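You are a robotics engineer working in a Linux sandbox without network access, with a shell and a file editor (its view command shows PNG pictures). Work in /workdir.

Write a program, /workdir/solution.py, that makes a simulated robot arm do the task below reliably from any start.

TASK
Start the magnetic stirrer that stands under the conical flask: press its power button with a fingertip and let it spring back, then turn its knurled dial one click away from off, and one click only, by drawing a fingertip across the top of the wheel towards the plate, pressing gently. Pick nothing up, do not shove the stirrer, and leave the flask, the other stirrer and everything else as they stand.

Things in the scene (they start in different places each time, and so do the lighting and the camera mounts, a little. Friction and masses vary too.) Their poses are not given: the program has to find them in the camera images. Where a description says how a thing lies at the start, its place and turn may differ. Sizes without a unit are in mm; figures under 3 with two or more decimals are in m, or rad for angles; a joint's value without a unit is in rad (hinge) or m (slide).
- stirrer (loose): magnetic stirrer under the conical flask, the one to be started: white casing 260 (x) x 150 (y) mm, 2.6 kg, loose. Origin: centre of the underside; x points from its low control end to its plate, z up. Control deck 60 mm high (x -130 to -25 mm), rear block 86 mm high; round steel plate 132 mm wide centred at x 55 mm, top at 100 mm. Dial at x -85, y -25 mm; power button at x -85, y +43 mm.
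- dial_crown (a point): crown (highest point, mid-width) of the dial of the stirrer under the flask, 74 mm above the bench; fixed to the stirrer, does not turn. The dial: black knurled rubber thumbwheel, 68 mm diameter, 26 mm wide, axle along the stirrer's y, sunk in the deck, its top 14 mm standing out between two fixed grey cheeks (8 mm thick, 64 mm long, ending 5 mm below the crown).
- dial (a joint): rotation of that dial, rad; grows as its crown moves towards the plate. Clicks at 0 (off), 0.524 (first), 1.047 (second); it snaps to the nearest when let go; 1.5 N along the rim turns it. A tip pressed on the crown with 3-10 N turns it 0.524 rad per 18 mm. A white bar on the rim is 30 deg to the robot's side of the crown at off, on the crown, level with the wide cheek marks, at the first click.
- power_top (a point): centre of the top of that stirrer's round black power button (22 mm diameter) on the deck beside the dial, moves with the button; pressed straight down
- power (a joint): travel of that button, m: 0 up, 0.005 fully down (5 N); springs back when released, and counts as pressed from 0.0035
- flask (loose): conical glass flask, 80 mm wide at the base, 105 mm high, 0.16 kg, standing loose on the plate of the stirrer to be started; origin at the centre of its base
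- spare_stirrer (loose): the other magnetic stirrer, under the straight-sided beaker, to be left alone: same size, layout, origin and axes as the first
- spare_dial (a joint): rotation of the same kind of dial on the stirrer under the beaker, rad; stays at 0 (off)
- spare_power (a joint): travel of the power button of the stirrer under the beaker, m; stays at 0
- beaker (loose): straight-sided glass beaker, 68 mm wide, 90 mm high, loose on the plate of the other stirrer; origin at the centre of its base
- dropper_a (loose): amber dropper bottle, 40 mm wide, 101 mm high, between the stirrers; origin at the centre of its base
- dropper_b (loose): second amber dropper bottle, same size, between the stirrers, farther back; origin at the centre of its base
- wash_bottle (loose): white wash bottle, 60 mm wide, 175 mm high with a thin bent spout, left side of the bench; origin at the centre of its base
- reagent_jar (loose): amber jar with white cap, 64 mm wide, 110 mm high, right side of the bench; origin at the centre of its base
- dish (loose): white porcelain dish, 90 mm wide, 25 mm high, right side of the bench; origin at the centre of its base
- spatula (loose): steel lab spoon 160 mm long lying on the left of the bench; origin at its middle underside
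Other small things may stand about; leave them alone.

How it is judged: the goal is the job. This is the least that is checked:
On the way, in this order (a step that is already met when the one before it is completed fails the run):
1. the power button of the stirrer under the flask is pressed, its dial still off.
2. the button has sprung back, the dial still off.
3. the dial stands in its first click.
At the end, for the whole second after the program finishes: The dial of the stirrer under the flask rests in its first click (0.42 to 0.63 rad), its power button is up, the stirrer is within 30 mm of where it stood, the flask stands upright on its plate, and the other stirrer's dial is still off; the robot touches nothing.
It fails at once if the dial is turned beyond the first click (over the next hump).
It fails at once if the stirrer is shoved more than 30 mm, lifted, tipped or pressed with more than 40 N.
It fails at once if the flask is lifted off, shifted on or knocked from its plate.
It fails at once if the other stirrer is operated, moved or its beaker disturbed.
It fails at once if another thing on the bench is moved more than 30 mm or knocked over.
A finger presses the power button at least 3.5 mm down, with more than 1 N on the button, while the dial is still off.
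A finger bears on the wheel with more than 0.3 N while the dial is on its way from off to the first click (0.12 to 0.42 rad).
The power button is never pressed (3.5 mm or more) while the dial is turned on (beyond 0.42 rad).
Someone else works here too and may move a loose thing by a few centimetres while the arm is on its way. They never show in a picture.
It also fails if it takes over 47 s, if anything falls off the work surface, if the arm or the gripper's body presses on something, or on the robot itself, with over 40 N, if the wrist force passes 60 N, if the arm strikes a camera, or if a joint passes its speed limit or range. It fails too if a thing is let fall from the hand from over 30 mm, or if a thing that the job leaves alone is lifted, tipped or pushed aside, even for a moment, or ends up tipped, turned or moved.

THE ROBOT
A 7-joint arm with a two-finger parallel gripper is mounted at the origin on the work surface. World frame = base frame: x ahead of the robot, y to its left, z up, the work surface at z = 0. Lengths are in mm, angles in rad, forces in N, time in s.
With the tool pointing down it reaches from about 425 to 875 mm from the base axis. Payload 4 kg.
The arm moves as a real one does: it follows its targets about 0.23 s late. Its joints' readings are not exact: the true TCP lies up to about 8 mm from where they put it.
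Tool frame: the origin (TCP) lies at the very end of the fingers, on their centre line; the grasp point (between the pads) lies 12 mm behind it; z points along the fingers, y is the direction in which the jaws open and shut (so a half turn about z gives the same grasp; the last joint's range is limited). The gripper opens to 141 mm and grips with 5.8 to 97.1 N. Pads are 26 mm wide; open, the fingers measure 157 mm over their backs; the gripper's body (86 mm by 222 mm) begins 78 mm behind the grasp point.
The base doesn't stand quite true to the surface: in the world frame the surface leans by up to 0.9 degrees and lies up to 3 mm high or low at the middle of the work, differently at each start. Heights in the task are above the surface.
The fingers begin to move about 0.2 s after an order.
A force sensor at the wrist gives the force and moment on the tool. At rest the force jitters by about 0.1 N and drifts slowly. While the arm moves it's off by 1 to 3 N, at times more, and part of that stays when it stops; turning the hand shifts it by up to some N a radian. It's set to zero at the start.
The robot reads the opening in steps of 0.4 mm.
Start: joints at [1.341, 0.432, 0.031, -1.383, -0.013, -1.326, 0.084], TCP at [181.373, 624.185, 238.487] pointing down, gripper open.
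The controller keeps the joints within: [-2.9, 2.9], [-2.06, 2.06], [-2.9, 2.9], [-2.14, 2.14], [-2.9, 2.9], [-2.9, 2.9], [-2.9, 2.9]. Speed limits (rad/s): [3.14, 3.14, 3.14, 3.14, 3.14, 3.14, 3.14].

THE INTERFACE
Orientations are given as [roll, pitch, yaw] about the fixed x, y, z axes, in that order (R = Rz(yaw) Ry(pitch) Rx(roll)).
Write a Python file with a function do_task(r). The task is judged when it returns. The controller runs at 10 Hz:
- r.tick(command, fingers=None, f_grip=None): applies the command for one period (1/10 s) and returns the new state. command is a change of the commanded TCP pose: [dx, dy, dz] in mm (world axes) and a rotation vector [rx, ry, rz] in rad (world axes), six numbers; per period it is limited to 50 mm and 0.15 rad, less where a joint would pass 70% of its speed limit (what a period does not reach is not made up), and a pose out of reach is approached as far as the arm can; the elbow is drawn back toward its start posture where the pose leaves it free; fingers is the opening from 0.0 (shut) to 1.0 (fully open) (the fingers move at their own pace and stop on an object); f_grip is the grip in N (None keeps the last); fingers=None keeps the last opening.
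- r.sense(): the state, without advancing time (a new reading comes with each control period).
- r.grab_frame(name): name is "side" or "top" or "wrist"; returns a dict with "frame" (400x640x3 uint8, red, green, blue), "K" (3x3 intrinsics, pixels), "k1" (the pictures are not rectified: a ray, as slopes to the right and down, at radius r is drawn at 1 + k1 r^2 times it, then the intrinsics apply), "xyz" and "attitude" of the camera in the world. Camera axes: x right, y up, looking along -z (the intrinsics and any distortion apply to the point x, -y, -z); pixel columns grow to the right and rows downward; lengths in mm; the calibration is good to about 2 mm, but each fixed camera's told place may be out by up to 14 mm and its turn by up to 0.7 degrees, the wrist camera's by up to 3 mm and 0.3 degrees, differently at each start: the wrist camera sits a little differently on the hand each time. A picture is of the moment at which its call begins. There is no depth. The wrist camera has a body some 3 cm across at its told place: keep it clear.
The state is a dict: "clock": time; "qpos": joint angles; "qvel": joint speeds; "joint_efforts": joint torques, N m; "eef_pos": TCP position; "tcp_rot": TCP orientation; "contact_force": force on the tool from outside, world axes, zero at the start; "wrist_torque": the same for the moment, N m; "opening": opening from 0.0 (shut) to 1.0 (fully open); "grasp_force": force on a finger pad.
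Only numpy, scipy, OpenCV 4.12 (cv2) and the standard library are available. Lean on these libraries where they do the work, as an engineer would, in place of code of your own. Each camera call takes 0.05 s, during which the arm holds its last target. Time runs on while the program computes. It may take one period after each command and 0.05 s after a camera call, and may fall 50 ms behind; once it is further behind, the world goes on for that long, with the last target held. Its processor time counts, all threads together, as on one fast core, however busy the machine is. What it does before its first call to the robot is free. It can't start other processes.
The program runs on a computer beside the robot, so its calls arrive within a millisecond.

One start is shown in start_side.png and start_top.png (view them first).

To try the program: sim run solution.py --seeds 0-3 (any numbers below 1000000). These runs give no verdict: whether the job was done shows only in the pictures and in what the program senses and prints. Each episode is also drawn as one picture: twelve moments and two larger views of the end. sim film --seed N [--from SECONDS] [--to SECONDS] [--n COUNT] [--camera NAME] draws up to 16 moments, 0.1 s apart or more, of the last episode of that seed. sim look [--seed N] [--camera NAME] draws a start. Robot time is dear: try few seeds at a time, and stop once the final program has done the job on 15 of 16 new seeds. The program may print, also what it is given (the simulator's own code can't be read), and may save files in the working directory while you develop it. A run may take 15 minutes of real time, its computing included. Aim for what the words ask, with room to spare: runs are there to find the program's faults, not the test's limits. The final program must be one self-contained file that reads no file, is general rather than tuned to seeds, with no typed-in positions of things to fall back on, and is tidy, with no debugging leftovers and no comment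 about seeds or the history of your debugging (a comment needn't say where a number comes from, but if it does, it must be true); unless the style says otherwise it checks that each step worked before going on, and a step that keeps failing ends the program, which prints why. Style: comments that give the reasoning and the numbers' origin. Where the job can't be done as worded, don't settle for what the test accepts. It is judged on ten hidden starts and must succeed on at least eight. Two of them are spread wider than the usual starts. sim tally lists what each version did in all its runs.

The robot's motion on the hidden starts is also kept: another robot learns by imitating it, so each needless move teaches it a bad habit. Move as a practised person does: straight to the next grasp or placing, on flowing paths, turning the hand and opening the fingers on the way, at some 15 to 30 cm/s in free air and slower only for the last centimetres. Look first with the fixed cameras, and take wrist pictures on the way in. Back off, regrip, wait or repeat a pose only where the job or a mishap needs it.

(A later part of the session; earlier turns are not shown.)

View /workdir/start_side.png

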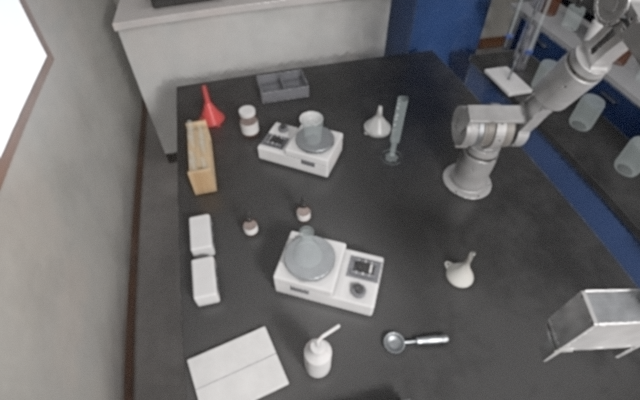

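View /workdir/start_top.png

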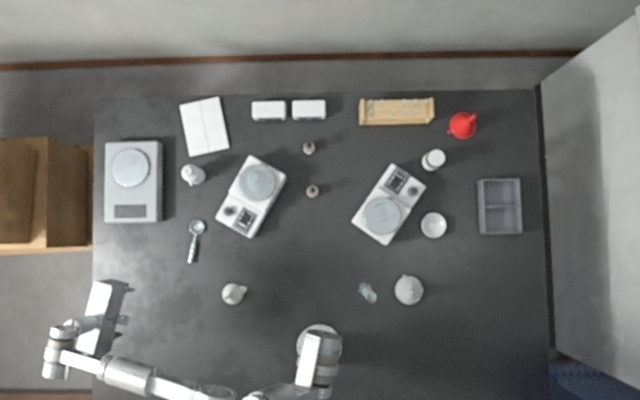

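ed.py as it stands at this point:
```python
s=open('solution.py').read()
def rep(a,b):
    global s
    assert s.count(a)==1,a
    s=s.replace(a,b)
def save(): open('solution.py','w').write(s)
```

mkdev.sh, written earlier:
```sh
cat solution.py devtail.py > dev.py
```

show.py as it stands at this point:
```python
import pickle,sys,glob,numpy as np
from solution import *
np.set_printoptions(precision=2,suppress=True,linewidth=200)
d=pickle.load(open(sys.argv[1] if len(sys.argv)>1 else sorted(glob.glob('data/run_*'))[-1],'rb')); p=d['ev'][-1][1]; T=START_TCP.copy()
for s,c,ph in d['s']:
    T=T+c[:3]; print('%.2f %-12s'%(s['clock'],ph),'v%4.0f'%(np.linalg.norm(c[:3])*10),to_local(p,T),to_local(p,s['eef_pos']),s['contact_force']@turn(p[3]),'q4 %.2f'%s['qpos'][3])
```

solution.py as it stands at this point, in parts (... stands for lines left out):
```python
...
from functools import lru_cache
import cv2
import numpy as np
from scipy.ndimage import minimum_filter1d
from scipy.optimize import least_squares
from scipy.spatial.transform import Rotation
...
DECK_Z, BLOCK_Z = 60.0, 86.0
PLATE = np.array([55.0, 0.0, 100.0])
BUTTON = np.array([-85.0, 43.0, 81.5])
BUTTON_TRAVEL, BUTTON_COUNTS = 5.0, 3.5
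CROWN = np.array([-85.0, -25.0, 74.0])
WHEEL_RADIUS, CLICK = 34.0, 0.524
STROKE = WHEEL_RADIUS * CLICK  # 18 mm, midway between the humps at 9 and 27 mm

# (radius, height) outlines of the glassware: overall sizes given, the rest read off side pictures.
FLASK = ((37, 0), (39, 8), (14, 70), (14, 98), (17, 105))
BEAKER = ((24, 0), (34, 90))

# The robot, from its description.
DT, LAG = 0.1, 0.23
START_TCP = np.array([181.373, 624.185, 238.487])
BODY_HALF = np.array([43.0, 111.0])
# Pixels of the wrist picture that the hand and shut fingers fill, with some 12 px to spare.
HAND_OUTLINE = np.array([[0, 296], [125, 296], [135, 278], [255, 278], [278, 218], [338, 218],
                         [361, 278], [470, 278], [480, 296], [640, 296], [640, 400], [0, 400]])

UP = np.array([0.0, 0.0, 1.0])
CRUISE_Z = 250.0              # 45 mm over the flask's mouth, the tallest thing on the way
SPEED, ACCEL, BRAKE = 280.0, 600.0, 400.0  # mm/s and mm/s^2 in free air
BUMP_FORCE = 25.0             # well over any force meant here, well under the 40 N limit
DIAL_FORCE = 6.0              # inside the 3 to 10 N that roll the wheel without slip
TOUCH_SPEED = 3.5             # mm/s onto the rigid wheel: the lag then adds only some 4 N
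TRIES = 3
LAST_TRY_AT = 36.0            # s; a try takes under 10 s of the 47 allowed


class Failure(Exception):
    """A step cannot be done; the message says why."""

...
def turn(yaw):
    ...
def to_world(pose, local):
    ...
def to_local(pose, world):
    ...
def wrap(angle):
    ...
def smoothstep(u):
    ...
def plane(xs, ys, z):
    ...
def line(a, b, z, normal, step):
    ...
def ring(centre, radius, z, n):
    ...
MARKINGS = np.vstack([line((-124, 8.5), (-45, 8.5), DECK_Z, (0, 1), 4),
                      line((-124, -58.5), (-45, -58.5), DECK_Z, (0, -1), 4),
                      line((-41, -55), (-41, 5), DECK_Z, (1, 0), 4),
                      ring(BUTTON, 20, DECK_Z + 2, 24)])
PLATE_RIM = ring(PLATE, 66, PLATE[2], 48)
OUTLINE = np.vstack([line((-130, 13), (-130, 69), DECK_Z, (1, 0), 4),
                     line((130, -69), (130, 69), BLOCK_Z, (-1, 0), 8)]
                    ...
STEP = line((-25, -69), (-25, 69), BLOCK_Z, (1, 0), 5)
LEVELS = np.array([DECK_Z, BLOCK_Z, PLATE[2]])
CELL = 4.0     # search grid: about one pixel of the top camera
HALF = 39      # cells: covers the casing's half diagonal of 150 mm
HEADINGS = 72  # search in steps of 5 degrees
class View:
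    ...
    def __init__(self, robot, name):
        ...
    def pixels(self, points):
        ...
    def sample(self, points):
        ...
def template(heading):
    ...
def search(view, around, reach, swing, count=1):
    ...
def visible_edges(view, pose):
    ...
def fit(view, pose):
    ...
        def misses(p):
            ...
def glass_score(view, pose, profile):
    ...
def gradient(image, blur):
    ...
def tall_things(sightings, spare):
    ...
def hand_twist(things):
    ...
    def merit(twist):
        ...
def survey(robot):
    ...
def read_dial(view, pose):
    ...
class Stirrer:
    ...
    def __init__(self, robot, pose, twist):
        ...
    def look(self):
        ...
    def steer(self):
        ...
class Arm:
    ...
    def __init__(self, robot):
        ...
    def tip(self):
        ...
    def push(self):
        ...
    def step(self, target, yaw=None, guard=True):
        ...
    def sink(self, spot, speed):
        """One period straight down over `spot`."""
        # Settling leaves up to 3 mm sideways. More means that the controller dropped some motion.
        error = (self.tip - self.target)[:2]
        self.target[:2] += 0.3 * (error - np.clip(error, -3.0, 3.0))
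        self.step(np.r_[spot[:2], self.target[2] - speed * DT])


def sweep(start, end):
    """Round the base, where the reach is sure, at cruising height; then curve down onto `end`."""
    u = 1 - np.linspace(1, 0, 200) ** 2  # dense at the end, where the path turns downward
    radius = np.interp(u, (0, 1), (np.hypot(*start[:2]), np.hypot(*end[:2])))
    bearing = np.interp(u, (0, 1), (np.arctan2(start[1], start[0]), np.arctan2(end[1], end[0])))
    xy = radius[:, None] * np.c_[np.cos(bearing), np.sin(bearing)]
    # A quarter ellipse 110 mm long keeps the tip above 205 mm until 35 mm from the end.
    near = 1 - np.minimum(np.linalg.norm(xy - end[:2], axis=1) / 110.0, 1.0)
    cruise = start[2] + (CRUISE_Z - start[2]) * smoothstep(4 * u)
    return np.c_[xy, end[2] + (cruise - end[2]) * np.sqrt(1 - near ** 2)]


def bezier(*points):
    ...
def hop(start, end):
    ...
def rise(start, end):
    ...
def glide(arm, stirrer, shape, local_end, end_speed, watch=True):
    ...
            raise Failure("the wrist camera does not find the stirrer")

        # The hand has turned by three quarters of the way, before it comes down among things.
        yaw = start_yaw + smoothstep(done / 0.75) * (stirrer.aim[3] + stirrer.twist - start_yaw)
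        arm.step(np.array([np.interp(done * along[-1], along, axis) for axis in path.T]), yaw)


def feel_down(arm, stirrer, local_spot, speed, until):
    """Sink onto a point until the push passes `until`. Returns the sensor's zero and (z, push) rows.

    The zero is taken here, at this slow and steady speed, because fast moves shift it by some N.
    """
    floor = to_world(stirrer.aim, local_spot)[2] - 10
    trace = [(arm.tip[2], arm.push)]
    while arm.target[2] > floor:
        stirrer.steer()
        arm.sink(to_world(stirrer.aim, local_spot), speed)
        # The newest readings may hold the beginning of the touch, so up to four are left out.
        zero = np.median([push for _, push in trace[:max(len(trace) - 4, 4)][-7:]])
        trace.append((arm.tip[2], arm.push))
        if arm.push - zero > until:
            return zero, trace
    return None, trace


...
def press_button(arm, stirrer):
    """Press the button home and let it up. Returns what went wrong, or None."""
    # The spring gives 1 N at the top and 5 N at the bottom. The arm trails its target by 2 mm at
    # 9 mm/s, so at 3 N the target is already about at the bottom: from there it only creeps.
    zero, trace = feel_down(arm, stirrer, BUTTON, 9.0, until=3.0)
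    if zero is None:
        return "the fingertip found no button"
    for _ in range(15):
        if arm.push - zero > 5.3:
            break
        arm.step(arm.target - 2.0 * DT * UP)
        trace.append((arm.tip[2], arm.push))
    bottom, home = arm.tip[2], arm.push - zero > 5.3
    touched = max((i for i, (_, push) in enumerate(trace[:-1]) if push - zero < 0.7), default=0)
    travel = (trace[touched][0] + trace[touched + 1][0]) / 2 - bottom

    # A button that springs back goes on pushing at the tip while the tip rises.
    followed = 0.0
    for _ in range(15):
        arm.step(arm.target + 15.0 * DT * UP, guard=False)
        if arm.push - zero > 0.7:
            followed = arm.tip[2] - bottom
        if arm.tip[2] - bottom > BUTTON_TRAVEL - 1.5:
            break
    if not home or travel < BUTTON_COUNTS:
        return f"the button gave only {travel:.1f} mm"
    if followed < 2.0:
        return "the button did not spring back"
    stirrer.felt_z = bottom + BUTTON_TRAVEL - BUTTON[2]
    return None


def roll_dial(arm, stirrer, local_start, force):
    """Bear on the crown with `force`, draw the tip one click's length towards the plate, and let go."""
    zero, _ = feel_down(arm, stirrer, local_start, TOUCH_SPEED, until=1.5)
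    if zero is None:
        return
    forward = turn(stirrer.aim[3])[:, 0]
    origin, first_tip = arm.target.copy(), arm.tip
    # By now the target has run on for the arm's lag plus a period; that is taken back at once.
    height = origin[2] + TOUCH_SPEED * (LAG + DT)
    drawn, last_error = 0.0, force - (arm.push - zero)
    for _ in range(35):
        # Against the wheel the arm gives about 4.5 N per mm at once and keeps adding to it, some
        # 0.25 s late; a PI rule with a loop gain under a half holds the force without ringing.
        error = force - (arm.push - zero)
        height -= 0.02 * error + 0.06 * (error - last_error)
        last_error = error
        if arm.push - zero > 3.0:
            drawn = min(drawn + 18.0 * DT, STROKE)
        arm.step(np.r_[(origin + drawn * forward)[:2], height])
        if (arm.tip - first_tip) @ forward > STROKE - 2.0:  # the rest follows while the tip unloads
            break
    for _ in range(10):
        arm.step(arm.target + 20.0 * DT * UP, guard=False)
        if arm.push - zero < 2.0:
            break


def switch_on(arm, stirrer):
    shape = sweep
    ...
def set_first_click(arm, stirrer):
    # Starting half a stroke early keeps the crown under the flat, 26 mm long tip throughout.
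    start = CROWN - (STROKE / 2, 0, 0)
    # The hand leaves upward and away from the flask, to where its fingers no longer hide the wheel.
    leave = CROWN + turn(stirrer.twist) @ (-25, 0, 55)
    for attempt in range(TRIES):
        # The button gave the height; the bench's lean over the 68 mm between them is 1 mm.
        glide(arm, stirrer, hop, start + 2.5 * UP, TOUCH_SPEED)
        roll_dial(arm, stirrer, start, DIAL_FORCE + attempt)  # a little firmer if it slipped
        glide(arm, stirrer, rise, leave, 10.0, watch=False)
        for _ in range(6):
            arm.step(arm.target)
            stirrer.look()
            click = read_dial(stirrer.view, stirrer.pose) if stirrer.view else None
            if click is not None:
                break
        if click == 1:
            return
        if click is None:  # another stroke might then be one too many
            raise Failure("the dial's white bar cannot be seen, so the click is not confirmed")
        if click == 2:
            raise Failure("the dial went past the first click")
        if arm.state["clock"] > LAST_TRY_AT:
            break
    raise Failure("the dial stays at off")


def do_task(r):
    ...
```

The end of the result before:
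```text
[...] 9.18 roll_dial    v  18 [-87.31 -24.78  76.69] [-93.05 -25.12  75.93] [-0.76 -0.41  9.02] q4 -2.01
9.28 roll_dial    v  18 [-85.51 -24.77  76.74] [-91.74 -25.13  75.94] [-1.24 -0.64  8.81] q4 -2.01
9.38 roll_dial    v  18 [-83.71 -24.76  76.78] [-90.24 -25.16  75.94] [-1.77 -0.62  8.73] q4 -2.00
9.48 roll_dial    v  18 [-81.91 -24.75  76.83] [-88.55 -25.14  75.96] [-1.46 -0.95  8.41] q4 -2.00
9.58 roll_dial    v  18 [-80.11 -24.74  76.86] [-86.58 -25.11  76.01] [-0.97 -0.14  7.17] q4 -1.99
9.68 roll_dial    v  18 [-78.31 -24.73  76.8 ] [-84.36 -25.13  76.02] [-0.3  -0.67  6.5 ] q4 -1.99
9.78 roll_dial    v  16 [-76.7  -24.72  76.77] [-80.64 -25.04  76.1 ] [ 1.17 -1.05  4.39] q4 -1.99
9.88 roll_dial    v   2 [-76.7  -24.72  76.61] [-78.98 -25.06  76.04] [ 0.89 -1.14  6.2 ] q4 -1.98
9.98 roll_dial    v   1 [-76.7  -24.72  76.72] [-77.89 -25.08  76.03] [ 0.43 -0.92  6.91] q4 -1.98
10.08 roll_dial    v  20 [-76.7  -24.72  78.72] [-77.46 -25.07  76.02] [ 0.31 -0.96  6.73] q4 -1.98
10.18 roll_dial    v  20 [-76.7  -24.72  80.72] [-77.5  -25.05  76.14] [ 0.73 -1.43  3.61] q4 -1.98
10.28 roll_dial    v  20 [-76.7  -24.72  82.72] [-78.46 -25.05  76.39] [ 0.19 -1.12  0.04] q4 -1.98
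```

```bash
cd /workdir; python3 - <<'E'
from ed import *
import ed
a=ed.s.index("    forward = turn(stirrer.aim[3])"); b=ed.s.index("    for _ in range(10):\n        arm.step(arm.target + 20.0")
ed.s=ed.s[:a]+'''    # By now the target has run on for the arm's lag plus a period; that is taken back at once.
    # The push goes on rising until this takes effect, and regulating meanwhile would overdo it.
    origin = arm.target + TOUCH_SPEED * (LAG + DT) * UP
    for _ in range(2):
        arm.step(origin)
    forward, first_tip = turn(stirrer.aim[3])[:, 0], arm.tip
    height, drawn, last_error = origin[2], 0.0, force - (arm.push - zero)
    for _ in range(35):
        push, travelled = arm.push - zero, (arm.tip - first_tip) @ forward
        if travelled > STROKE - 2.0:  # the rest follows while the tip unloads
            break
        if travelled > 4.0 and push < 2.0:
            # A wheel let go snaps to a click, and drawing on could then take it over the next hump.
            break
        # On the wheel the arm gives up to 10 N per mm, 0.3 s late, so the PI gains are kept low.
        error = force - push
        height -= 0.015 * error + 0.035 * (error - last_error)
        last_error = error
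        if push > 3.0:
            drawn = min(drawn + 15.0 * DT, STROKE)
        arm.step(np.r_[(origin + drawn * forward)[:2], height])
'''+ed.s[b:]
rep('''        self.step(np.r_[spot[:2], self.target[2] - speed * DT])
''','''        # After a quick move the arm trails by more than its lag and then catches up. Easing off
        # meanwhile keeps it from touching down at twice the speed meant.
        extra = self.tip[2] - self.target[2] - speed * LAG
        self.step(np.r_[spot[:2], self.target[2] - speed * DT * np.interp(extra, (0.5, 1.5), (1.0, 0.25))])
''')
save()
E
sh mkdev.sh;  sim run dev.py --seeds 3,5,9,10
```

```text
seed 3: ran (17.94 s, 0.59 s of it while the program computed)
  peaks (forces smoothed over 0.04 s; joint_speed as a share of its limit): {'wrist_N': 14.85, 'joint_speed': 0.15}
  printed:
    survey 0 (array([ 539.08, -294.35,   -0.  ,    0.08]), 0.0, array([0.37, 0.76, 0.86, 0.55], dtype=float32))
    feel_down 6.98 (array(-0.22), array([-85.07,  42.97,  78.91]), 17)
    press_button 8.08 (None, np.float64(-0.10386945590444441))
    feel_down 9.83 (array(-0.64), array([-93.7 , -25.18,  75.27]), 10)
    roll_dial 10.93 
    read_dial 11.63 None
    read_dial 11.85 0
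    feel_down 13.79 (array(-0.49), array([-94.04, -25.19,  75.56]), 11)
    roll_dial 15.89 
    read_dial 16.59 1
    Done: button pressed and released, dial seen in its first click.
    looks 4.0:(543,-287,0,0.07) 4.3:(542,-287,0,0.08) 4.7:(542,-287,0,0.08) 5.0:(542,-286,-1,0.08) 8.1:(542,-286,0,0.08) 8.4:(542,-287,-0,0.08) 8.8:(542,-287,-1,0.08) 11.6:(542,-287,-2,0.08) 11.8:(542,-287,-2,0.08) 11.8:(542,-287,-2,0.08) 12.2:(543,-287,-2,0.08) 12.5:(542,-287,-1,0.08) 16.6:(543,-287,-2,0.08)
    press_button [ 3.9  4.2  4.8  8.6 12.7 14.   8.4  4.3  3.8  2.5  1.5]
    roll_dial [ 6.8  8.2  7.8  8.6 10.3  9.8  6.2  2.9 -0.4 -0.3 -0.   3.2  3.8  4.1  4.3  6.7  7.4  7.9  8.3  8.2  8.3  8.3  7.2  6.5  6.8  6.9  6.8  6.6  6.4  6.3  4.9  1.4]
    minq4 -1.8831311012828094
    data/run_1799217398206803221.pkl
seed 5: ran (17.78 s, 0.63 s of it while the program computed)
  peaks (forces smoothed over 0.04 s; joint_speed as a share of its limit): {'wrist_N': 10.2, 'joint_speed': 0.18}
  printed:
    survey 0 (array([ 600.54, -157.92,   -0.01,    0.08]), 0.0, array([0.63, 0.39, 0.31, 0.6 ], dtype=float32))
    feel_down 5.69 (array(-0.4), array([-85.12,  43.51,  83.83]), 10)
    press_button 7.59 (None, np.float64(2.658446311984349))
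    feel_down 9.64 (array(0.11), array([-94.  , -25.06,  77.85]), 13)
    roll_dial 10.64 
    read_dial 11.34 None
    read_dial 11.58 0
    feel_down 13.78 (array(0.12), array([-93.9 , -24.95,  77.81]), 14)
    roll_dial 15.68 
    read_dial 16.38 1
    Done: button pressed and released, dial seen in its first click.
    looks 3.5:(604,-168,-8,0.09) 3.8:(605,-165,-3,0.09) 4.2:(605,-164,-3,0.09) 4.5:(605,-164,-2,0.09) 7.6:(605,-163,-1,0.09) 7.9:(605,-163,-1,0.09) 8.3:(605,-163,-1,0.09) 11.3:(606,-164,-2,0.09) 11.6:(606,-164,-2,0.09) 11.6:(606,-164,-2,0.09) 12.0:(606,-164,-2,0.08) 12.3:(606,-164,-1,0.09) 16.4:(606,-164,-2,0.09)
    press_button [3.3 3.5 3.7 3.6 3.8 3.7 4.1 4.2 4.4 4.6 4.5 4.8 5.7 6.5 4.8 4.2 3.3 2.7 1.8]
    roll_dial [ 4.1  5.5  6.6  7.9  8.7  5.4  2.   1.6  0.  -0.2  4.3  4.6  5.1  5.1  9.1  9.7  9.9 10.2 10.   9.9  9.4  8.9  8.   8.   7.9  7.7  7.4  5.   1. ]
    minq4 -1.8551541464090393
    data/run_1799217398898462647.pkl
seed 9: ran (12.48 s, 0.58 s of it while the program computed)
  peaks (forces smoothed over 0.04 s; joint_speed as a share of its limit): {'wrist_N': 9.7, 'joint_speed': 0.16}
  printed:
    survey 0 (array([ 628.71, -131.9 ,   -0.01,    0.35]), 0.0, array([0.69, 0.34, 0.36, 0.48], dtype=float32))
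    feel_down 6.31 (array(-0.19), array([-85.09,  43.42,  80.86]), 15)
    press_button 7.31 (None, np.float64(5.0361728283074285))
    feel_down 9.13 (array(-0.74), array([-93.4 , -25.42,  77.05]), 10)
    roll_dial 10.43 
    read_dial 11.13 1
    Done: button pressed and released, dial seen in its first click.
    looks 3.6:(623,-152,6,0.34) 4.0:(621,-153,2,0.35) 4.3:(621,-152,3,0.35) 4.7:(621,-151,3,0.36) 7.3:(621,-151,4,0.36) 7.7:(621,-151,4,0.36) 8.0:(621,-151,3,0.35) 11.1:(622,-151,2,0.34)
    press_button [3.6 4.2 4.4 6.6 7.4 4.4 4.2 3.1 2.7 1.7]
    roll_dial [4.3 6.3 7.5 8.6 9.6 8.  4.  2.7 1.6 2.1 1.5 1.2 0.3]
    minq4 -1.8201153702683592
    data/run_1799217395311032004.pkl
seed 10: ran (12.45 s, 0.65 s of it while the program computed)
  peaks (forces smoothed over 0.04 s; joint_speed as a share of its limit): {'wrist_N': 8.62, 'joint_speed': 0.25}
  printed:
    survey 0 (array([624.71, 176.98,  -0.01,  -0.47]), 0.0, array([0.47, 0.74, 0.69, 0.44], dtype=float32))
    feel_down 4.39 (array(-0.04), array([-85.65,  43.38,  84.88]), 9)
    press_button 6.19 (None, np.float64(8.627011329157497))
    feel_down 8.44 (array(0.28), array([-93.63, -25.22,  78.36]), 15)
    roll_dial 10.24 
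    read_dial 10.94 1
    Done: button pressed and released, dial seen in its first click.
    looks 2.3:(628,165,0,-0.46) 2.6:(628,167,1,-0.46) 3.0:(629,168,3,-0.45) 3.3:(628,168,3,-0.45) 6.2:(627,169,4,-0.45) 6.5:(627,169,4,-0.45) 6.9:(628,169,4,-0.46) 10.9:(628,168,4,-0.46)
    press_button [3.3 3.4 3.6 3.6 3.8 3.8 3.9 4.  4.3 4.3 4.6 5.6 5.8 4.5 3.9 3.4 2.4 1.4]
    roll_dial [4.7 6.1 6.5 7.4 8.7 6.8 5.5 5.1 4.6 4.6 4.  3.6 4.7 5.7 6.1 5.7 3.2 0.5]
    minq4 -1.778620336208372
    data/run_1799217390741254143.pkl
seed 3 drawn, picture: /workdir/pics/film_29_3.png
seed 5 drawn, picture: /workdir/pics/film_29_5.png
seed 9 drawn, picture: /workdir/pics/film_29_9.png
seed 10 drawn, picture: /workdir/pics/film_29_10.png
4 run
```

```bash
cd /workdir; cat > sj.py <<'E'
import pickle,sys,numpy as np
from solution import *
np.set_printoptions(precision=2,suppress=True,linewidth=220,floatmode='fixed')
d=pickle.load(open(sys.argv[1],'rb')); p=d['ev'][-1][1]; T=START_TCP.copy(); t0,t1=map(float,sys.argv[2:4]); q=None
for s,c,ph in d['s']:
    T=T+c[:3]
    if t0<s['clock']<t1: print('%.2f %-5s'%(s['clock'],ph[:5]),to_local(p,T),to_local(p,s['eef_pos'])-to_local(p,T),'%5.1f'%s['contact_force'][2],((s['qpos']-q)*1e3).round(1)[[0,1,3,5]],s['joint_efforts'][[0,1,3,5]])
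    q=s['qpos']
E
python3 sj.py data/run_1799217398206803221.pkl 8 16
```

```text
8.08 press [-85.67  43.29  87.86] [-0.16 -0.04 -4.78]   1.5 [-1.80 -3.20  0.10 -2.40] [ -2.09 -36.39  12.30  -1.42]
8.23 glide [-86.23  38.77  93.97] [-1.72  5.91 -9.07]  -0.8 [-2.40 -4.00 -0.20 -9.10] [ -2.42 -37.83  15.66  -0.47]
8.33 glide [-87.86  25.54  97.92] [ 0.37 17.45 -9.97]  -0.6 [-3.90 -3.00  4.70 -6.30] [ -3.13 -37.24  15.62  -0.69]
8.43 glide [-90.27   5.80  98.11] [ 3.13 30.90 -5.76]   0.0 [-11.80  -1.10  11.20 -10.10] [ -3.63 -31.83  15.60  -0.63]
8.58 glide [-92.14  -9.67  94.69] [ 4.34 26.66  4.17]   0.5 [-34.90   4.20  24.90 -12.40] [ -1.81 -18.78  14.29  -0.90]
8.68 glide [-93.38 -19.97  88.83] [ 3.72 25.02  9.56]   0.6 [-23.20  10.20  14.10  -5.20] [ -1.89 -19.47  15.19  -0.73]
8.78 glide [-93.90 -24.31  82.28] [ 2.30 17.57 12.73]  -0.1 [-23.90  14.10  12.20  -0.30] [ -1.67 -20.74  14.70   0.13]
8.93 glide [-94.08 -24.80  78.57] [-1.79  4.10  8.58]  -0.6 [-31.90  19.40   8.50   7.60] [ -1.63 -22.81  15.20   0.50]
9.03 feel_ [-94.16 -25.05  78.48] [-2.08  0.83  4.64]  -0.8 [-8.50  7.60  0.90  6.80] [ -1.88 -22.73  15.05   0.41]
9.13 feel_ [-94.19 -25.04  78.39] [-0.67  0.36  2.22]  -0.8 [-3.20  4.00 -0.00  5.10] [ -1.89 -22.57  14.08   0.56]
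9.23 feel_ [-94.20 -25.03  78.28] [0.82 0.66 1.31]  -0.5 [-1.40  1.40  0.00  2.70] [ -1.89 -22.32  12.82   0.64]
9.33 feel_ [-94.21 -25.03  77.93] [2.47 1.51 1.39]  -0.3 [0.20 0.20 0.00 1.40] [ -1.91 -22.45  11.23   0.57]
9.43 feel_ [-94.21 -25.03  77.61] [3.84 2.10 1.50]  -0.5 [-0.70  0.00  0.00  1.10] [ -3.17 -23.36   9.10   0.53]
9.53 feel_ [-94.41 -25.01  77.31] [2.99 0.73 1.46]   0.1 [-4.20 -0.00 -0.80  0.90] [ -2.04 -24.49   8.81   0.53]
9.63 feel_ [-94.41 -25.01  77.00] [1.76 0.42 0.92]  -0.2 [-3.80  0.00 -2.00  0.80] [ -2.02 -26.19   8.91   0.63]
9.73 feel_ [-94.41 -25.01  76.65] [0.82 0.16 0.53]  -0.1 [-3.40  0.00 -1.70  0.90] [ -2.07 -28.08   8.90   0.59]
9.83 feel_ [-94.41 -25.01  76.30] [0.43 0.09 0.47]   2.6 [-2.70 -0.20 -1.10  0.50] [ -2.40 -29.87   8.21   0.61]
9.93 roll_ [-94.41 -25.01  77.45] [ 0.30  0.06 -0.83]   6.8 [-2.20 -0.10 -0.20 -0.50] [ -2.62 -32.23   6.99   0.63]
10.03 roll_ [-94.41 -25.01  77.45] [ 0.05  0.06 -0.88]   8.2 [-2.00 -0.10  0.00 -1.20] [ -2.62 -35.70   6.69   0.50]
10.13 roll_ [-92.91 -25.01  77.50] [-1.53  0.03 -0.89]   7.8 [-1.90 -0.30 -0.00 -0.70] [ -2.57 -35.78   6.67   0.32]
10.23 roll_ [-91.41 -25.00  77.52] [-2.99  0.09 -0.97]   8.6 [-1.60 -0.10  0.10 -0.70] [ -2.35 -34.91   8.06   0.01]
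10.33 roll_ [-89.91 -25.00  77.60] [-4.30  0.03 -1.04]  10.3 [-1.40 -0.10  0.10 -0.30] [ -2.08 -32.22  10.31  -0.32]
10.43 roll_ [-88.41 -24.99  77.73] [-5.31  0.10 -1.18]   9.8 [-1.10  0.00  0.30 -0.30] [ -1.74 -29.02  11.62  -0.53]
10.53 roll_ [-86.91 -24.99  77.78] [-6.04  0.10 -1.09]   6.2 [-1.30  0.20  1.10 -0.80] [ -1.67 -25.90  12.94  -0.57]
10.63 roll_ [-85.41 -24.98  77.67] [-7.11  0.09 -0.87]   2.9 [-2.30  0.10  1.00 -1.40] [ -1.73 -22.30  14.44  -0.50]
10.73 roll_ [-83.91 -24.98  77.51] [-7.47 -0.15 -0.59]  -0.4 [-2.20  0.60  1.90 -0.70] [ -1.32 -21.97  15.62  -0.37]
10.83 roll_ [-83.91 -24.98  77.31] [-3.77 -1.12 -0.16]  -0.3 [-0.20  1.70  3.80  3.10] [  0.11 -22.33  15.18  -0.68]
10.93 roll_ [-83.91 -24.98  79.31] [-0.78 -0.59 -1.98]  -0.0 [1.90 1.30 2.90 0.50] [ -0.04 -22.74  15.07  -0.79]
11.03 glide [-84.85 -24.98  87.24] [ 1.97  1.52 -9.52]  -0.4 [ 2.50  0.10  1.70 -3.10] [ -2.48 -29.22  15.03  -0.83]
11.13 glide [-90.47 -25.00  99.99] [  6.46   1.63 -21.00]  -1.9 [-1.20 -0.80  2.40 -7.50] [ -2.08 -45.68  15.73  -0.88]
11.23 glide [-100.04  -25.03  112.27] [ 13.69   1.64 -26.36]  -0.3 [ -2.40 -10.90   2.50 -14.40] [ -2.26 -43.55  15.55  -0.84]
11.33 glide [-107.17  -25.05  121.40] [ 16.59   1.50 -24.33]  -0.6 [ -4.20 -19.80   0.50 -18.20] [ -2.18 -40.85  14.01  -0.73]
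11.43 glide [-110.21  -25.06  128.31] [ 14.42   0.53 -19.05]   0.1 [ -5.10 -22.00   0.00 -18.00] [ -2.30 -38.27  10.59  -0.75]
11.53 glide [-110.51  -25.06  131.07] [  8.99  -0.90 -11.54]   0.4 [ -4.70 -18.60  -0.10 -15.80] [ -1.77 -36.58   9.19  -0.77]
11.63       [-110.51  -25.06  131.07] [ 4.64 -0.97 -5.06]   0.2 [ -3.30 -12.30  -0.60 -12.00] [ -1.82 -36.36   9.53  -0.62]
11.85       [-110.51  -25.06  131.07] [ 0.55 -0.62 -0.61]  -0.7 [ -3.30  -9.10  -1.30 -10.20] [ -2.07 -37.44   9.69  -0.72]
12.11 glide [-104.00  -25.09  126.77] [-7.18 -0.78  4.24]  -0.3 [-1.60 -1.50 -0.70 -1.70] [ -1.79 -34.13  10.37  -0.59]
12.21 glide [-98.07 -25.17 114.19] [-12.06   0.18  16.54]   1.3 [0.10 0.40 0.10 0.00] [  0.81 -15.91  14.06   0.67]
12.44 glide [-95.26 -25.21  99.36] [-6.81  0.39 18.44]  -0.3 [ 1.70 23.60  0.40 22.40] [  1.36 -19.73  15.85   0.59]
12.54 glide [-94.40 -25.23  88.28] [-3.89 -0.83 23.43]   0.1 [ 0.60 11.10  0.00 13.80] [  1.47 -19.92  10.21   0.62]
12.69 glide [-94.32 -25.23  81.15] [-0.20 -1.58 17.02]  -0.2 [ 0.20 20.10 -6.70 28.00] [  0.93 -22.45   9.65   0.61]
12.79 glide [-94.37 -25.23  78.57] [ 0.43 -0.79 11.81]  -0.1 [-0.00  9.70 -6.60 15.10] [ -1.10 -22.19   9.22   0.59]
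12.89 feel_ [-94.40 -25.23  78.48] [0.74 0.12 5.94]  -1.1 [-0.10  7.00 -5.60 11.60] [ -2.40 -22.57   9.28   0.52]
12.99 feel_ [-94.41 -25.23  78.39] [0.68 0.39 2.68]  -0.7 [-1.00  3.80 -3.40  6.90] [ -2.13 -22.42   9.19   0.51]
13.09 feel_ [-94.42 -25.23  78.31] [0.55 0.31 1.31]  -0.5 [-1.20  1.50 -1.70  3.30] [ -2.09 -22.08   9.01   0.53]
13.19 feel_ [-94.42 -25.23  77.96] [0.44 0.27 0.99]  -0.5 [-1.20  0.50 -0.90  1.50] [ -2.12 -21.88   8.95   0.55]
13.29 feel_ [-94.43 -25.23  77.61] [0.37 0.26 0.90]  -0.4 [-1.10  0.30 -0.70  1.00] [ -2.17 -21.84   8.89   0.58]
13.39 feel_ [-94.43 -25.23  77.26] [0.31 0.30 0.84]  -0.6 [-1.00  0.30 -0.60  0.80] [ -2.17 -21.84   8.86   0.62]
13.49 feel_ [-94.43 -25.23  76.91] [0.29 0.40 0.77]  -0.4 [-0.80  0.30 -0.60  0.80] [ -2.08 -21.82   8.89   0.56]
13.59 feel_ [-94.43 -25.23  76.56] [0.18 0.22 0.77]  -0.9 [-0.80  0.30 -0.50  0.80] [ -2.06 -21.88   8.87   0.57]
13.69 feel_ [-94.43 -25.23  76.21] [0.07 0.09 0.75]  -0.3 [-0.70  0.30 -0.50  0.80] [ -2.08 -21.88   8.90   0.54]
13.79 feel_ [-94.43 -25.23  75.86] [0.09 0.08 0.97]   1.9 [-0.60  0.10 -0.20  0.20] [ -2.19 -20.87   8.41   0.68]
13.89 roll_ [-94.43 -25.23  77.01] [ 0.10  0.08 -0.24]   3.2 [-0.50  0.00 -0.10 -0.10] [ -2.36 -20.30   7.98   0.73]
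13.99 roll_ [-94.43 -25.23  77.01] [ 0.08  0.08 -0.27]   3.8 [-0.50 -0.00 -0.10 -0.10] [ -2.36 -22.10   7.88   0.62]
14.09 roll_ [-92.93 -25.23  76.97] [-1.42  0.05 -0.21]   4.1 [-0.50 -0.00  0.10 -0.20] [ -2.37 -22.81   8.02   0.54]
14.19 roll_ [-91.43 -25.22  76.94] [-2.90  0.08 -0.20]   4.3 [-0.30  0.00 -0.00 -0.20] [ -2.13 -20.26   9.72   0.36]
14.29 roll_ [-89.93 -25.22  76.92] [-4.25  0.13 -0.24]   6.7 [-0.10  0.20  0.10 -0.20] [ -1.45 -18.56  12.65   0.01]
14.39 roll_ [-88.43 -25.21  77.00] [-5.33  0.15 -0.36]   7.4 [-0.10  0.90  1.50 -1.60] [ -0.75 -18.02  12.37  -0.31]
14.49 roll_ [-86.93 -25.21  77.05] [-5.90  0.07 -0.38]   7.9 [-0.30  1.30  2.20 -1.40] [ -0.06 -17.96  12.71  -0.38]
14.59 roll_ [-85.43 -25.20  77.08] [-6.25  0.09 -0.43]   8.3 [ 0.20  1.40  2.40 -1.50] [  0.76 -18.02  12.91  -0.19]
14.69 roll_ [-83.93 -25.20  77.12] [-6.58  0.10 -0.49]   8.2 [ 0.20  1.50  2.50 -1.50] [  1.49 -18.04  13.06  -0.16]
14.79 roll_ [-82.43 -25.19  77.15] [-6.78  0.07 -0.51]   8.3 [ 0.20  1.50  2.60 -1.30] [  1.59 -18.19  13.10  -0.06]
14.89 roll_ [-80.93 -25.18  77.18] [-6.74  0.11 -0.56]   8.3 [ 0.40  1.60  2.70 -1.00] [  1.51 -18.34  13.09  -0.16]
14.99 roll_ [-79.43 -25.18  77.20] [-6.40  0.09 -0.55]   7.2 [ 0.50  1.60  2.90 -0.60] [  1.29 -18.62  12.97  -0.35]
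15.09 roll_ [-77.93 -25.17  77.18] [-5.89  0.09 -0.50]   6.5 [ 0.70  1.70  3.00 -0.40] [  1.10 -19.01  12.71  -0.58]
15.19 roll_ [-76.61 -25.17  77.15] [-5.16  0.08 -0.47]   6.8 [ 0.70  1.70  2.90 -0.20] [  0.84 -19.11  12.55  -0.61]
15.29 roll_ [-76.61 -25.17  77.16] [-3.28  0.13 -0.52]   6.9 [ 0.70  1.60  2.70 -0.20] [  0.73 -19.32  12.51  -0.74]
15.39 roll_ [-76.61 -25.17  77.17] [-2.38  0.13 -0.53]   6.8 [ 0.30  1.00  1.70 -0.80] [  0.82 -19.27  12.52  -0.60]
15.49 roll_ [-76.61 -25.17  77.18] [-2.08  0.13 -0.51]   6.6 [-0.00  0.40  0.80 -0.60] [  0.55 -19.25  12.60  -0.60]
15.59 roll_ [-76.61 -25.17  77.17] [-1.89  0.15 -0.52]   6.4 [-0.00  0.10  0.20 -0.10] [  0.12 -19.30  12.70  -0.65]
15.69 roll_ [-76.61 -25.17  79.17] [-1.79  0.12 -2.49]   6.3 [-0.10  0.00  0.10  0.00] [ -0.36 -20.25  12.68  -0.69]
15.79 roll_ [-76.61 -25.17  81.17] [-1.59  0.20 -4.48]   4.9 [ 0.10  0.10  0.20 -0.10] [ -0.71 -25.23  13.25  -0.69]
15.89 roll_ [-76.61 -25.17  83.17] [-1.32  0.21 -6.33]   1.4 [-0.10  0.10  0.70 -0.70] [ -0.59 -32.43  14.09  -0.97]
15.99 glide [-77.83 -25.17  91.04] [ -1.02   0.96 -13.77]  -1.0 [-0.10  0.10  1.40 -5.70] [ -0.43 -43.09  15.65  -0.72]
```

```bash
cd /workdir; python3 - <<'E'
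from ed import *
import ed
a=ed.s.index("    def sink("); b=ed.s.index("\ndef sweep(")
ed.s=ed.s[:a].rstrip()+"\n\n"+ed.s[b:]
a=ed.s.index("def feel_down("); b=ed.s.index("        # The newest readings")
ed.s=ed.s[:a]+'''def feel_down(arm, stirrer, local_spot, local_velocity, until):
    """Go down a line through a point until the push passes `until`.

    Returns the sensor's zero (None if nothing was met) and the (z, push) readings. The zero is
    taken here, at this slow and steady speed, because fast moves shift it by some N.
    """
    point = to_local(stirrer.aim, arm.target)
    trace = [(arm.tip[2], arm.push)]
    while point[2] > local_spot[2] - (3 if stirrer.felt_z is not None else 10):
        point += np.multiply(local_velocity, DT)
        stirrer.steer()
        arm.step(to_world(stirrer.aim, point))
'''+ed.s[b:]
rep("BUTTON, 9.0, until=3.0","BUTTON, (0, 0, -9.0), until=3.0")
a=ed.s.index("def roll_dial("); b=ed.s.index("    for _ in range(10):\n        arm.step(arm.target + 20.0")
ed.s=ed.s[:a]+'''def roll_dial(arm, stirrer, local_touch, force):
    """Land on the crown, draw the tip one click's length towards the plate with `force`, and let go."""
    zero, _ = feel_down(arm, stirrer, local_touch, LANDING, until=1.5)
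    if zero is None:
        return
    forward, first_tip = turn(stirrer.aim[3])[:, 0], arm.tip
    # By now the target has sunk on for the arm's lag plus a period; that is taken back at once.
    target = arm.target - LANDING[2] * (LAG + DT) * UP
    last_error = 0.0
    for period in range(30):
        push, travelled = arm.push - zero, (arm.tip - first_tip) @ forward
        if travelled > STROKE - 1.5:  # the rest follows while the tip unloads
            break
        if travelled > 4.0 and push < 1.5:
            # A wheel let go snaps to a click, and drawing on could then take it over the next hump.
            break
        # On the wheel the arm gives up to 10 N per mm, 0.3 s late, so the PI gains are kept low
        # and the first readings, which do not yet show the taking back, are not acted on.
        error = force - push
        if period >= 3:
            target[2] -= 0.015 * error + 0.035 * (error - last_error)
        last_error = error
        # The target ends 1.5 mm beyond the stroke, as friction holds the loaded tip that far back.
        target += forward * np.clip(STROKE + 1.5 - (target - first_tip) @ forward, 0, LANDING[0] * DT)
        arm.step(target)
'''+ed.s[b:]
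rep('''TOUCH_SPEED = 3.5             # mm/s onto the rigid wheel: the lag then adds only some 4 N
''','''# Local velocity with which the tip meets the rigid wheel. It sinks slowly, so that the lag adds only
# a few N, and is already moving forward: from rest the elbow breaks free of its friction before
# the shoulder does, which lifts the tip off the wheel.
LANDING = np.array([13.0, 0.0, -3.5])
''')
rep("    start = CROWN - (STROKE / 2, 0, 0)","    touch = CROWN - (STROKE / 2, 0, 0)")
rep("# Starting half a stroke early","# Touching half a stroke early")
rep("glide(arm, stirrer, hop, start + 2.5 * UP, TOUCH_SPEED)","glide(arm, stirrer, hop, touch - 1.1 * LANDING, LANDING[0])")
rep("roll_dial(arm, stirrer, start,","roll_dial(arm, stirrer, touch,")
save()
E
cat > reach.py <<'E'
import pickle,glob,numpy as np
from scipy.optimize import least_squares
S=[s for f in glob.glob('data/run_*') for s,c,p in pickle.load(open(f,'rb'))['s']]
r=np.array([np.hypot(*s['eef_pos'][:2]) for s in S]); z=np.array([s['eef_pos'][2] for s in S]); q=np.array([s['qpos'][3] for s in S])
f=least_squares(lambda x:np.hypot(r-x[3],z-x[0])-np.sqrt(x[1]**2+x[2]**2*np.cos(q)),[50,600,600,0]);x=f.x;print(x,f.fun.std())
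for zz in(75,100,250): print(zz,x[3]+np.sqrt(x[1]**2+x[2]**2*np.cos(2.14)-(zz-x[0])**2))
E
python3 reach.py; sh mkdev.sh;  sim run dev.py --seeds 0,3,5,9
```

```text
[-279.84057916  884.11874716  808.83922789 -153.5361087 ] 4.959954174167775
75 397.0583698634031
100 380.1185088820141
250 231.60682206571275
seed 0: ran (18.57 s, 0.72 s of it while the program computed)
  peaks (forces smoothed over 0.04 s; joint_speed as a share of its limit): {'wrist_N': 15.98, 'joint_speed': 0.25}
  printed:
    survey 0 (array([480.53, 145.72,  -0.01,  -0.64]), 0.0, array([0.38, 0.72, 0.31, 0.19], dtype=float32))
    feel_down 4.42 (array(-0.37), array([-85.84,  43.54,  82.77]), 11)
    press_button 5.42 (None, np.float64(9.129342795628745))
    feel_down 7.91 (array(-0.03), array([-91.69, -25.03,  75.84]), 16)
    roll_dial 8.41 
    read_dial 9.11 None
    read_dial 9.26 0
    feel_down 11.62 (array(-0.01), array([-91.84, -25.01,  75.65]), 16)
    roll_dial 12.12 
    read_dial 12.82 None
    read_dial 12.97 0
    feel_down 15.28 (array(0.06), array([-91.81, -24.99,  76.24]), 16)
    roll_dial 15.78 
    read_dial 16.48 None
    read_dial 16.62 0
    Stopped: the dial stays at off.
    looks 2.1:(480,139,1,-0.63) 2.5:(480,142,3,-0.63) 2.8:(479,143,4,-0.63) 3.2:(478,143,5,-0.63) 5.4:(478,144,5,-0.62) 5.8:(478,144,6,-0.62) 6.1:(479,144,7,-0.63) 9.1:(479,143,7,-0.64) 9.3:(479,143,7,-0.64) 9.3:(479,143,7,-0.64) 9.7:(479,143,7,-0.64) 10.0:(479,143,7,-0.63) 12.8:(479,143,7,-0.64) 13.0:(479,143,7,-0.64) 13.0:(479,143,7,-0.64) 13.3:(479,143,7,-0.64) 13.6:(479,143,6,-0.63) 16.5:(479,143,7,-0.64) 16.6:(479,143,7,-0.64)
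    press_button [ 3.8  4.5  6.9 10.5 14.  12.   4.6  4.4  2.5  1.5]
    roll_dial [ 3.2  2.3  1.5  0.8  0.2  3.5  2.3  1.2  0.2 -0.1  3.2  2.1  1.2  0.3 -0.3]
    minq4 -2.078010923140686
    data/run_1799217555402557837.pkl
seed 3: ran (13.74 s, 0.44 s of it while the program computed)
  peaks (forces smoothed over 0.04 s; joint_speed as a share of its limit): {'wrist_N': 13.45, 'joint_speed': 0.15}
  printed:
    survey 0 (array([ 539.08, -294.35,   -0.  ,    0.08]), 0.0, array([0.37, 0.76, 0.86, 0.55], dtype=float32))
    feel_down 6.68 (array(-0.27), array([-84.99,  42.91,  80.16]), 14)
    press_button 7.98 (None, np.float64(-0.10394259259804528))
    feel_down 10.03 (array(-0.41), array([-96.5 , -24.98,  75.46]), 13)
    roll_dial 11.63 
    read_dial 12.33 1
    Done: button pressed and released, dial seen in its first click.
    looks 4.0:(543,-287,0,0.07) 4.3:(542,-287,0,0.08) 4.7:(542,-287,0,0.08) 5.0:(542,-286,-1,0.08) 8.0:(542,-286,0,0.08) 8.3:(542,-287,-0,0.08) 8.7:(542,-287,-1,0.08) 12.3:(543,-287,-2,0.08)
    press_button [ 3.2  3.4  3.9  4.3  4.5  8.3 10.8 13.  10.3  4.4  3.6  2.9  1.4]
    roll_dial [ 4.9  4.1  3.5  2.7  2.6  1.6  2.   2.5  3.3  3.4  3.5  4.1  4.4  4.4  2.2 -0.1]
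    minq4 -1.881439199950757
    data/run_1799217541500580061.pkl
seed 5: ran (12.35 s, 0.45 s of it while the program computed)
  peaks (forces smoothed over 0.04 s; joint_speed as a share of its limit): {'wrist_N': 8.67, 'joint_speed': 0.18}
  printed:
    survey 0 (array([ 600.54, -157.92,   -0.01,    0.08]), 0.0, array([0.63, 0.39, 0.31, 0.6 ], dtype=float32))
    feel_down 5.69 (array(-0.32), array([-84.83,  43.4 ,  82.92]), 10)
    press_button 6.59 (None, np.float64(2.5577841228622162))
    feel_down 8.84 (array(-0.19), array([-93.81, -25.09,  78.09]), 15)
    roll_dial 10.24 
    read_dial 10.94 1
    Done: button pressed and released, dial seen in its first click.
    looks 3.5:(604,-168,-8,0.09) 3.8:(605,-165,-3,0.09) 4.2:(605,-164,-3,0.09) 4.5:(605,-164,-2,0.09) 6.6:(605,-163,-1,0.09) 6.9:(605,-163,-1,0.09) 7.3:(605,-163,-2,0.09) 10.9:(606,-164,-2,0.09)
    press_button [4.2 4.9 7.9 8.4 5.8 4.1 3.6 2.4 1.5]
    roll_dial [4.3 3.8 3.7 3.1 2.4 1.6 1.5 1.5 2.1 2.7 3.1 4.  3.6 0.5]
    minq4 -1.8468460739620627
    data/run_1799217536372585409.pkl
seed 9: ran (12.91 s, 0.51 s of it while the program computed)
  peaks (forces smoothed over 0.04 s; joint_speed as a share of its limit): {'wrist_N': 13.73, 'joint_speed': 0.16}
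  printed:
    survey 0 (array([ 628.71, -131.9 ,   -0.01,    0.35]), 0.0, array([0.69, 0.34, 0.36, 0.48], dtype=float32))
    feel_down 6.11 (array(-0.15), array([-84.98,  43.06,  80.59]), 13)
    press_button 7.01 (None, np.float64(5.039401086889185))
    feel_down 9.06 (array(-0.33), array([-96.86, -24.95,  77.04]), 13)
    roll_dial 10.86 
    read_dial 11.56 1
    Done: button pressed and released, dial seen in its first click.
    looks 3.6:(623,-152,6,0.34) 4.0:(621,-153,2,0.35) 4.3:(621,-152,3,0.35) 4.7:(621,-151,3,0.36) 7.0:(621,-151,4,0.36) 7.4:(621,-151,4,0.36) 7.7:(621,-151,3,0.35) 11.6:(622,-151,2,0.35)
    press_button [ 3.9  6.2 11.5 12.4  7.3  4.   3.4  2.2  1.1]
    roll_dial [6.4 5.3 3.8 3.8 3.6 4.2 4.3 4.3 5.3 5.7 5.7 5.5 6.2 6.2 6.  4.3 2.3 0. ]
    minq4 -1.816098265203174
    data/run_1799217547637091427.pkl
seed 0 drawn, picture: /workdir/pics/film_33_0.png
seed 3 drawn, picture: /workdir/pics/film_33_3.png
seed 5 drawn, picture: /workdir/pics/film_33_5.png
seed 9 drawn, picture: /workdir/pics/film_33_9.png
4 run
```

```bash
cd /workdir; python3 - <<'E'
from ed import *
rep('''    # By now the target has sunk on for the arm's lag plus a period; that is taken back at once.
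    target = arm.target - LANDING[2] * (LAG + DT) * UP
    last_error = 0.0
''','''    # By now the target lies about 1 mm inside the wheel, which builds roughly the force wanted.
    target, last_error = arm.target.copy(), 0.0
''')
rep('''        # On the wheel the arm gives up to 10 N per mm, 0.3 s late, so the PI gains are kept low
        # and the first readings, which do not yet show the taking back, are not acted on.
''','''        # On the wheel the arm gives 4 to 10 N per mm, 0.3 s late, so the PI gains are kept low
        # and the first readings, in which the force is still building, are not acted on.
''')
rep("period >= 3","period >= 2")
rep("0.015 * error + 0.035 *","0.018 * error + 0.045 *")
rep("DT, LAG = 0.1, 0.23\n","DT = 0.1\n")
save()
E
sh mkdev.sh;  sim run dev.py --seeds 0,3,5,9 | grep -v looks
```

```text
seed 0: ran (11.29 s, 0.39 s of it while the program computed)
  peaks (forces smoothed over 0.04 s; joint_speed as a share of its limit): {'wrist_N': 13.33, 'joint_speed': 0.25}
  printed:
    survey 0 (array([480.53, 145.72,  -0.01,  -0.64]), 0.0, array([0.38, 0.72, 0.31, 0.19], dtype=float32))
    feel_down 4.1 (array(-0.49), array([-85.75,  43.49,  83.69]), 10)
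    press_button 5.3 (None, np.float64(9.129705634264752))
    feel_down 7.75 (array(0.02), array([-90.6 , -25.09,  75.85]), 17)
    roll_dial 9.15 
    read_dial 9.85 1
    Done: button pressed and released, dial seen in its first click.
    press_button [ 3.4  3.8  4.   4.4  6.6 10.1 12.5  6.6  4.3  3.1  2.2 -0.2]
    roll_dial [ 5.8  7.7  8.1  8.2  7.6  7.1  6.4  5.5  5.3  6.   6.4  7.1  2.3 -0.2]
    minq4 -2.077649326704616
    data/run_1799217621410145796.pkl
seed 3: ran (13.48 s, 0.38 s of it while the program computed)
  peaks (forces smoothed over 0.04 s; joint_speed as a share of its limit): {'wrist_N': 13.45, 'joint_speed': 0.15}
  printed:
    survey 0 (array([ 539.08, -294.35,   -0.  ,    0.08]), 0.0, array([0.37, 0.76, 0.86, 0.55], dtype=float32))
    feel_down 6.68 (array(-0.27), array([-84.99,  42.91,  80.16]), 14)
    press_button 7.98 (None, np.float64(-0.10394259259804528))
    feel_down 10.03 (array(-0.41), array([-96.5 , -24.98,  75.46]), 13)
    roll_dial 11.43 
    read_dial 12.13 1
    Done: button pressed and released, dial seen in its first click.
    press_button [ 3.2  3.4  3.9  4.3  4.5  8.3 10.8 13.  10.3  4.4  3.6  2.9  1.4]
    roll_dial [ 5.1  6.2  6.3  5.6  5.7  4.5  4.3  5.1  5.5  5.6  5.7  6.   1.7 -0.6]
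    minq4 -1.881439199950757
    data/run_1799217623362241076.pkl
seed 5: ran (12.46 s, 0.46 s of it while the program computed)
  peaks (forces smoothed over 0.04 s; joint_speed as a share of its limit): {'wrist_N': 8.67, 'joint_speed': 0.18}
  printed:
    survey 0 (array([ 600.54, -157.92,   -0.01,    0.08]), 0.0, array([0.63, 0.39, 0.31, 0.6 ], dtype=float32))
    feel_down 5.69 (array(-0.32), array([-84.83,  43.4 ,  82.92]), 10)
    press_button 6.59 (None, np.float64(2.5577841228622162))
    feel_down 8.84 (array(-0.19), array([-93.81, -25.09,  78.09]), 15)
    roll_dial 10.34 
    read_dial 11.04 1
    Done: button pressed and released, dial seen in its first click.
    press_button [4.2 4.9 7.9 8.4 5.8 4.1 3.6 2.4 1.5]
    roll_dial [4.5 6.1 7.  6.9 6.  4.9 5.3 6.2 6.1 5.9 5.9 6.6 6.1 2.2 0.1]
    minq4 -1.8468460739620627
    data/run_1799217622790443701.pkl
seed 9: ran (11.92 s, 0.23 s of it while the program computed)
  peaks (forces smoothed over 0.04 s; joint_speed as a share of its limit): {'wrist_N': 11.13, 'joint_speed': 0.16}
  printed:
    survey 0 (array([ 628.71, -131.9 ,   -0.01,    0.35]), 0.0, array([0.69, 0.34, 0.36, 0.48], dtype=float32))
    feel_down 5.72 (array(-0.2), array([-84.96,  43.08,  81.46]), 12)
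    press_button 6.72 (None, np.float64(4.951912875248254))
    feel_down 8.68 (array(-0.31), array([-97.93, -24.88,  77.06]), 12)
    roll_dial 9.88 
    read_dial 10.57 1
    Done: button pressed and released, dial seen in its first click.
    press_button [ 3.4  4.   4.4  9.9 11.2  8.   4.4  3.6  2.6  1.6]
    roll_dial [4.5 6.  6.3 6.2 6.2 5.  4.4 4.8 4.9 5.1 2.4 0.5]
    minq4 -1.8165804576990119
    data/run_1799217633088366785.pkl
seed 0 drawn, picture: /workdir/pics/film_37_0.png
seed 3 drawn, picture: /workdir/pics/film_37_3.png
seed 5 drawn, picture: /workdir/pics/film_37_5.png
seed 9 drawn, picture: /workdir/pics/film_37_9.png
4 run
```

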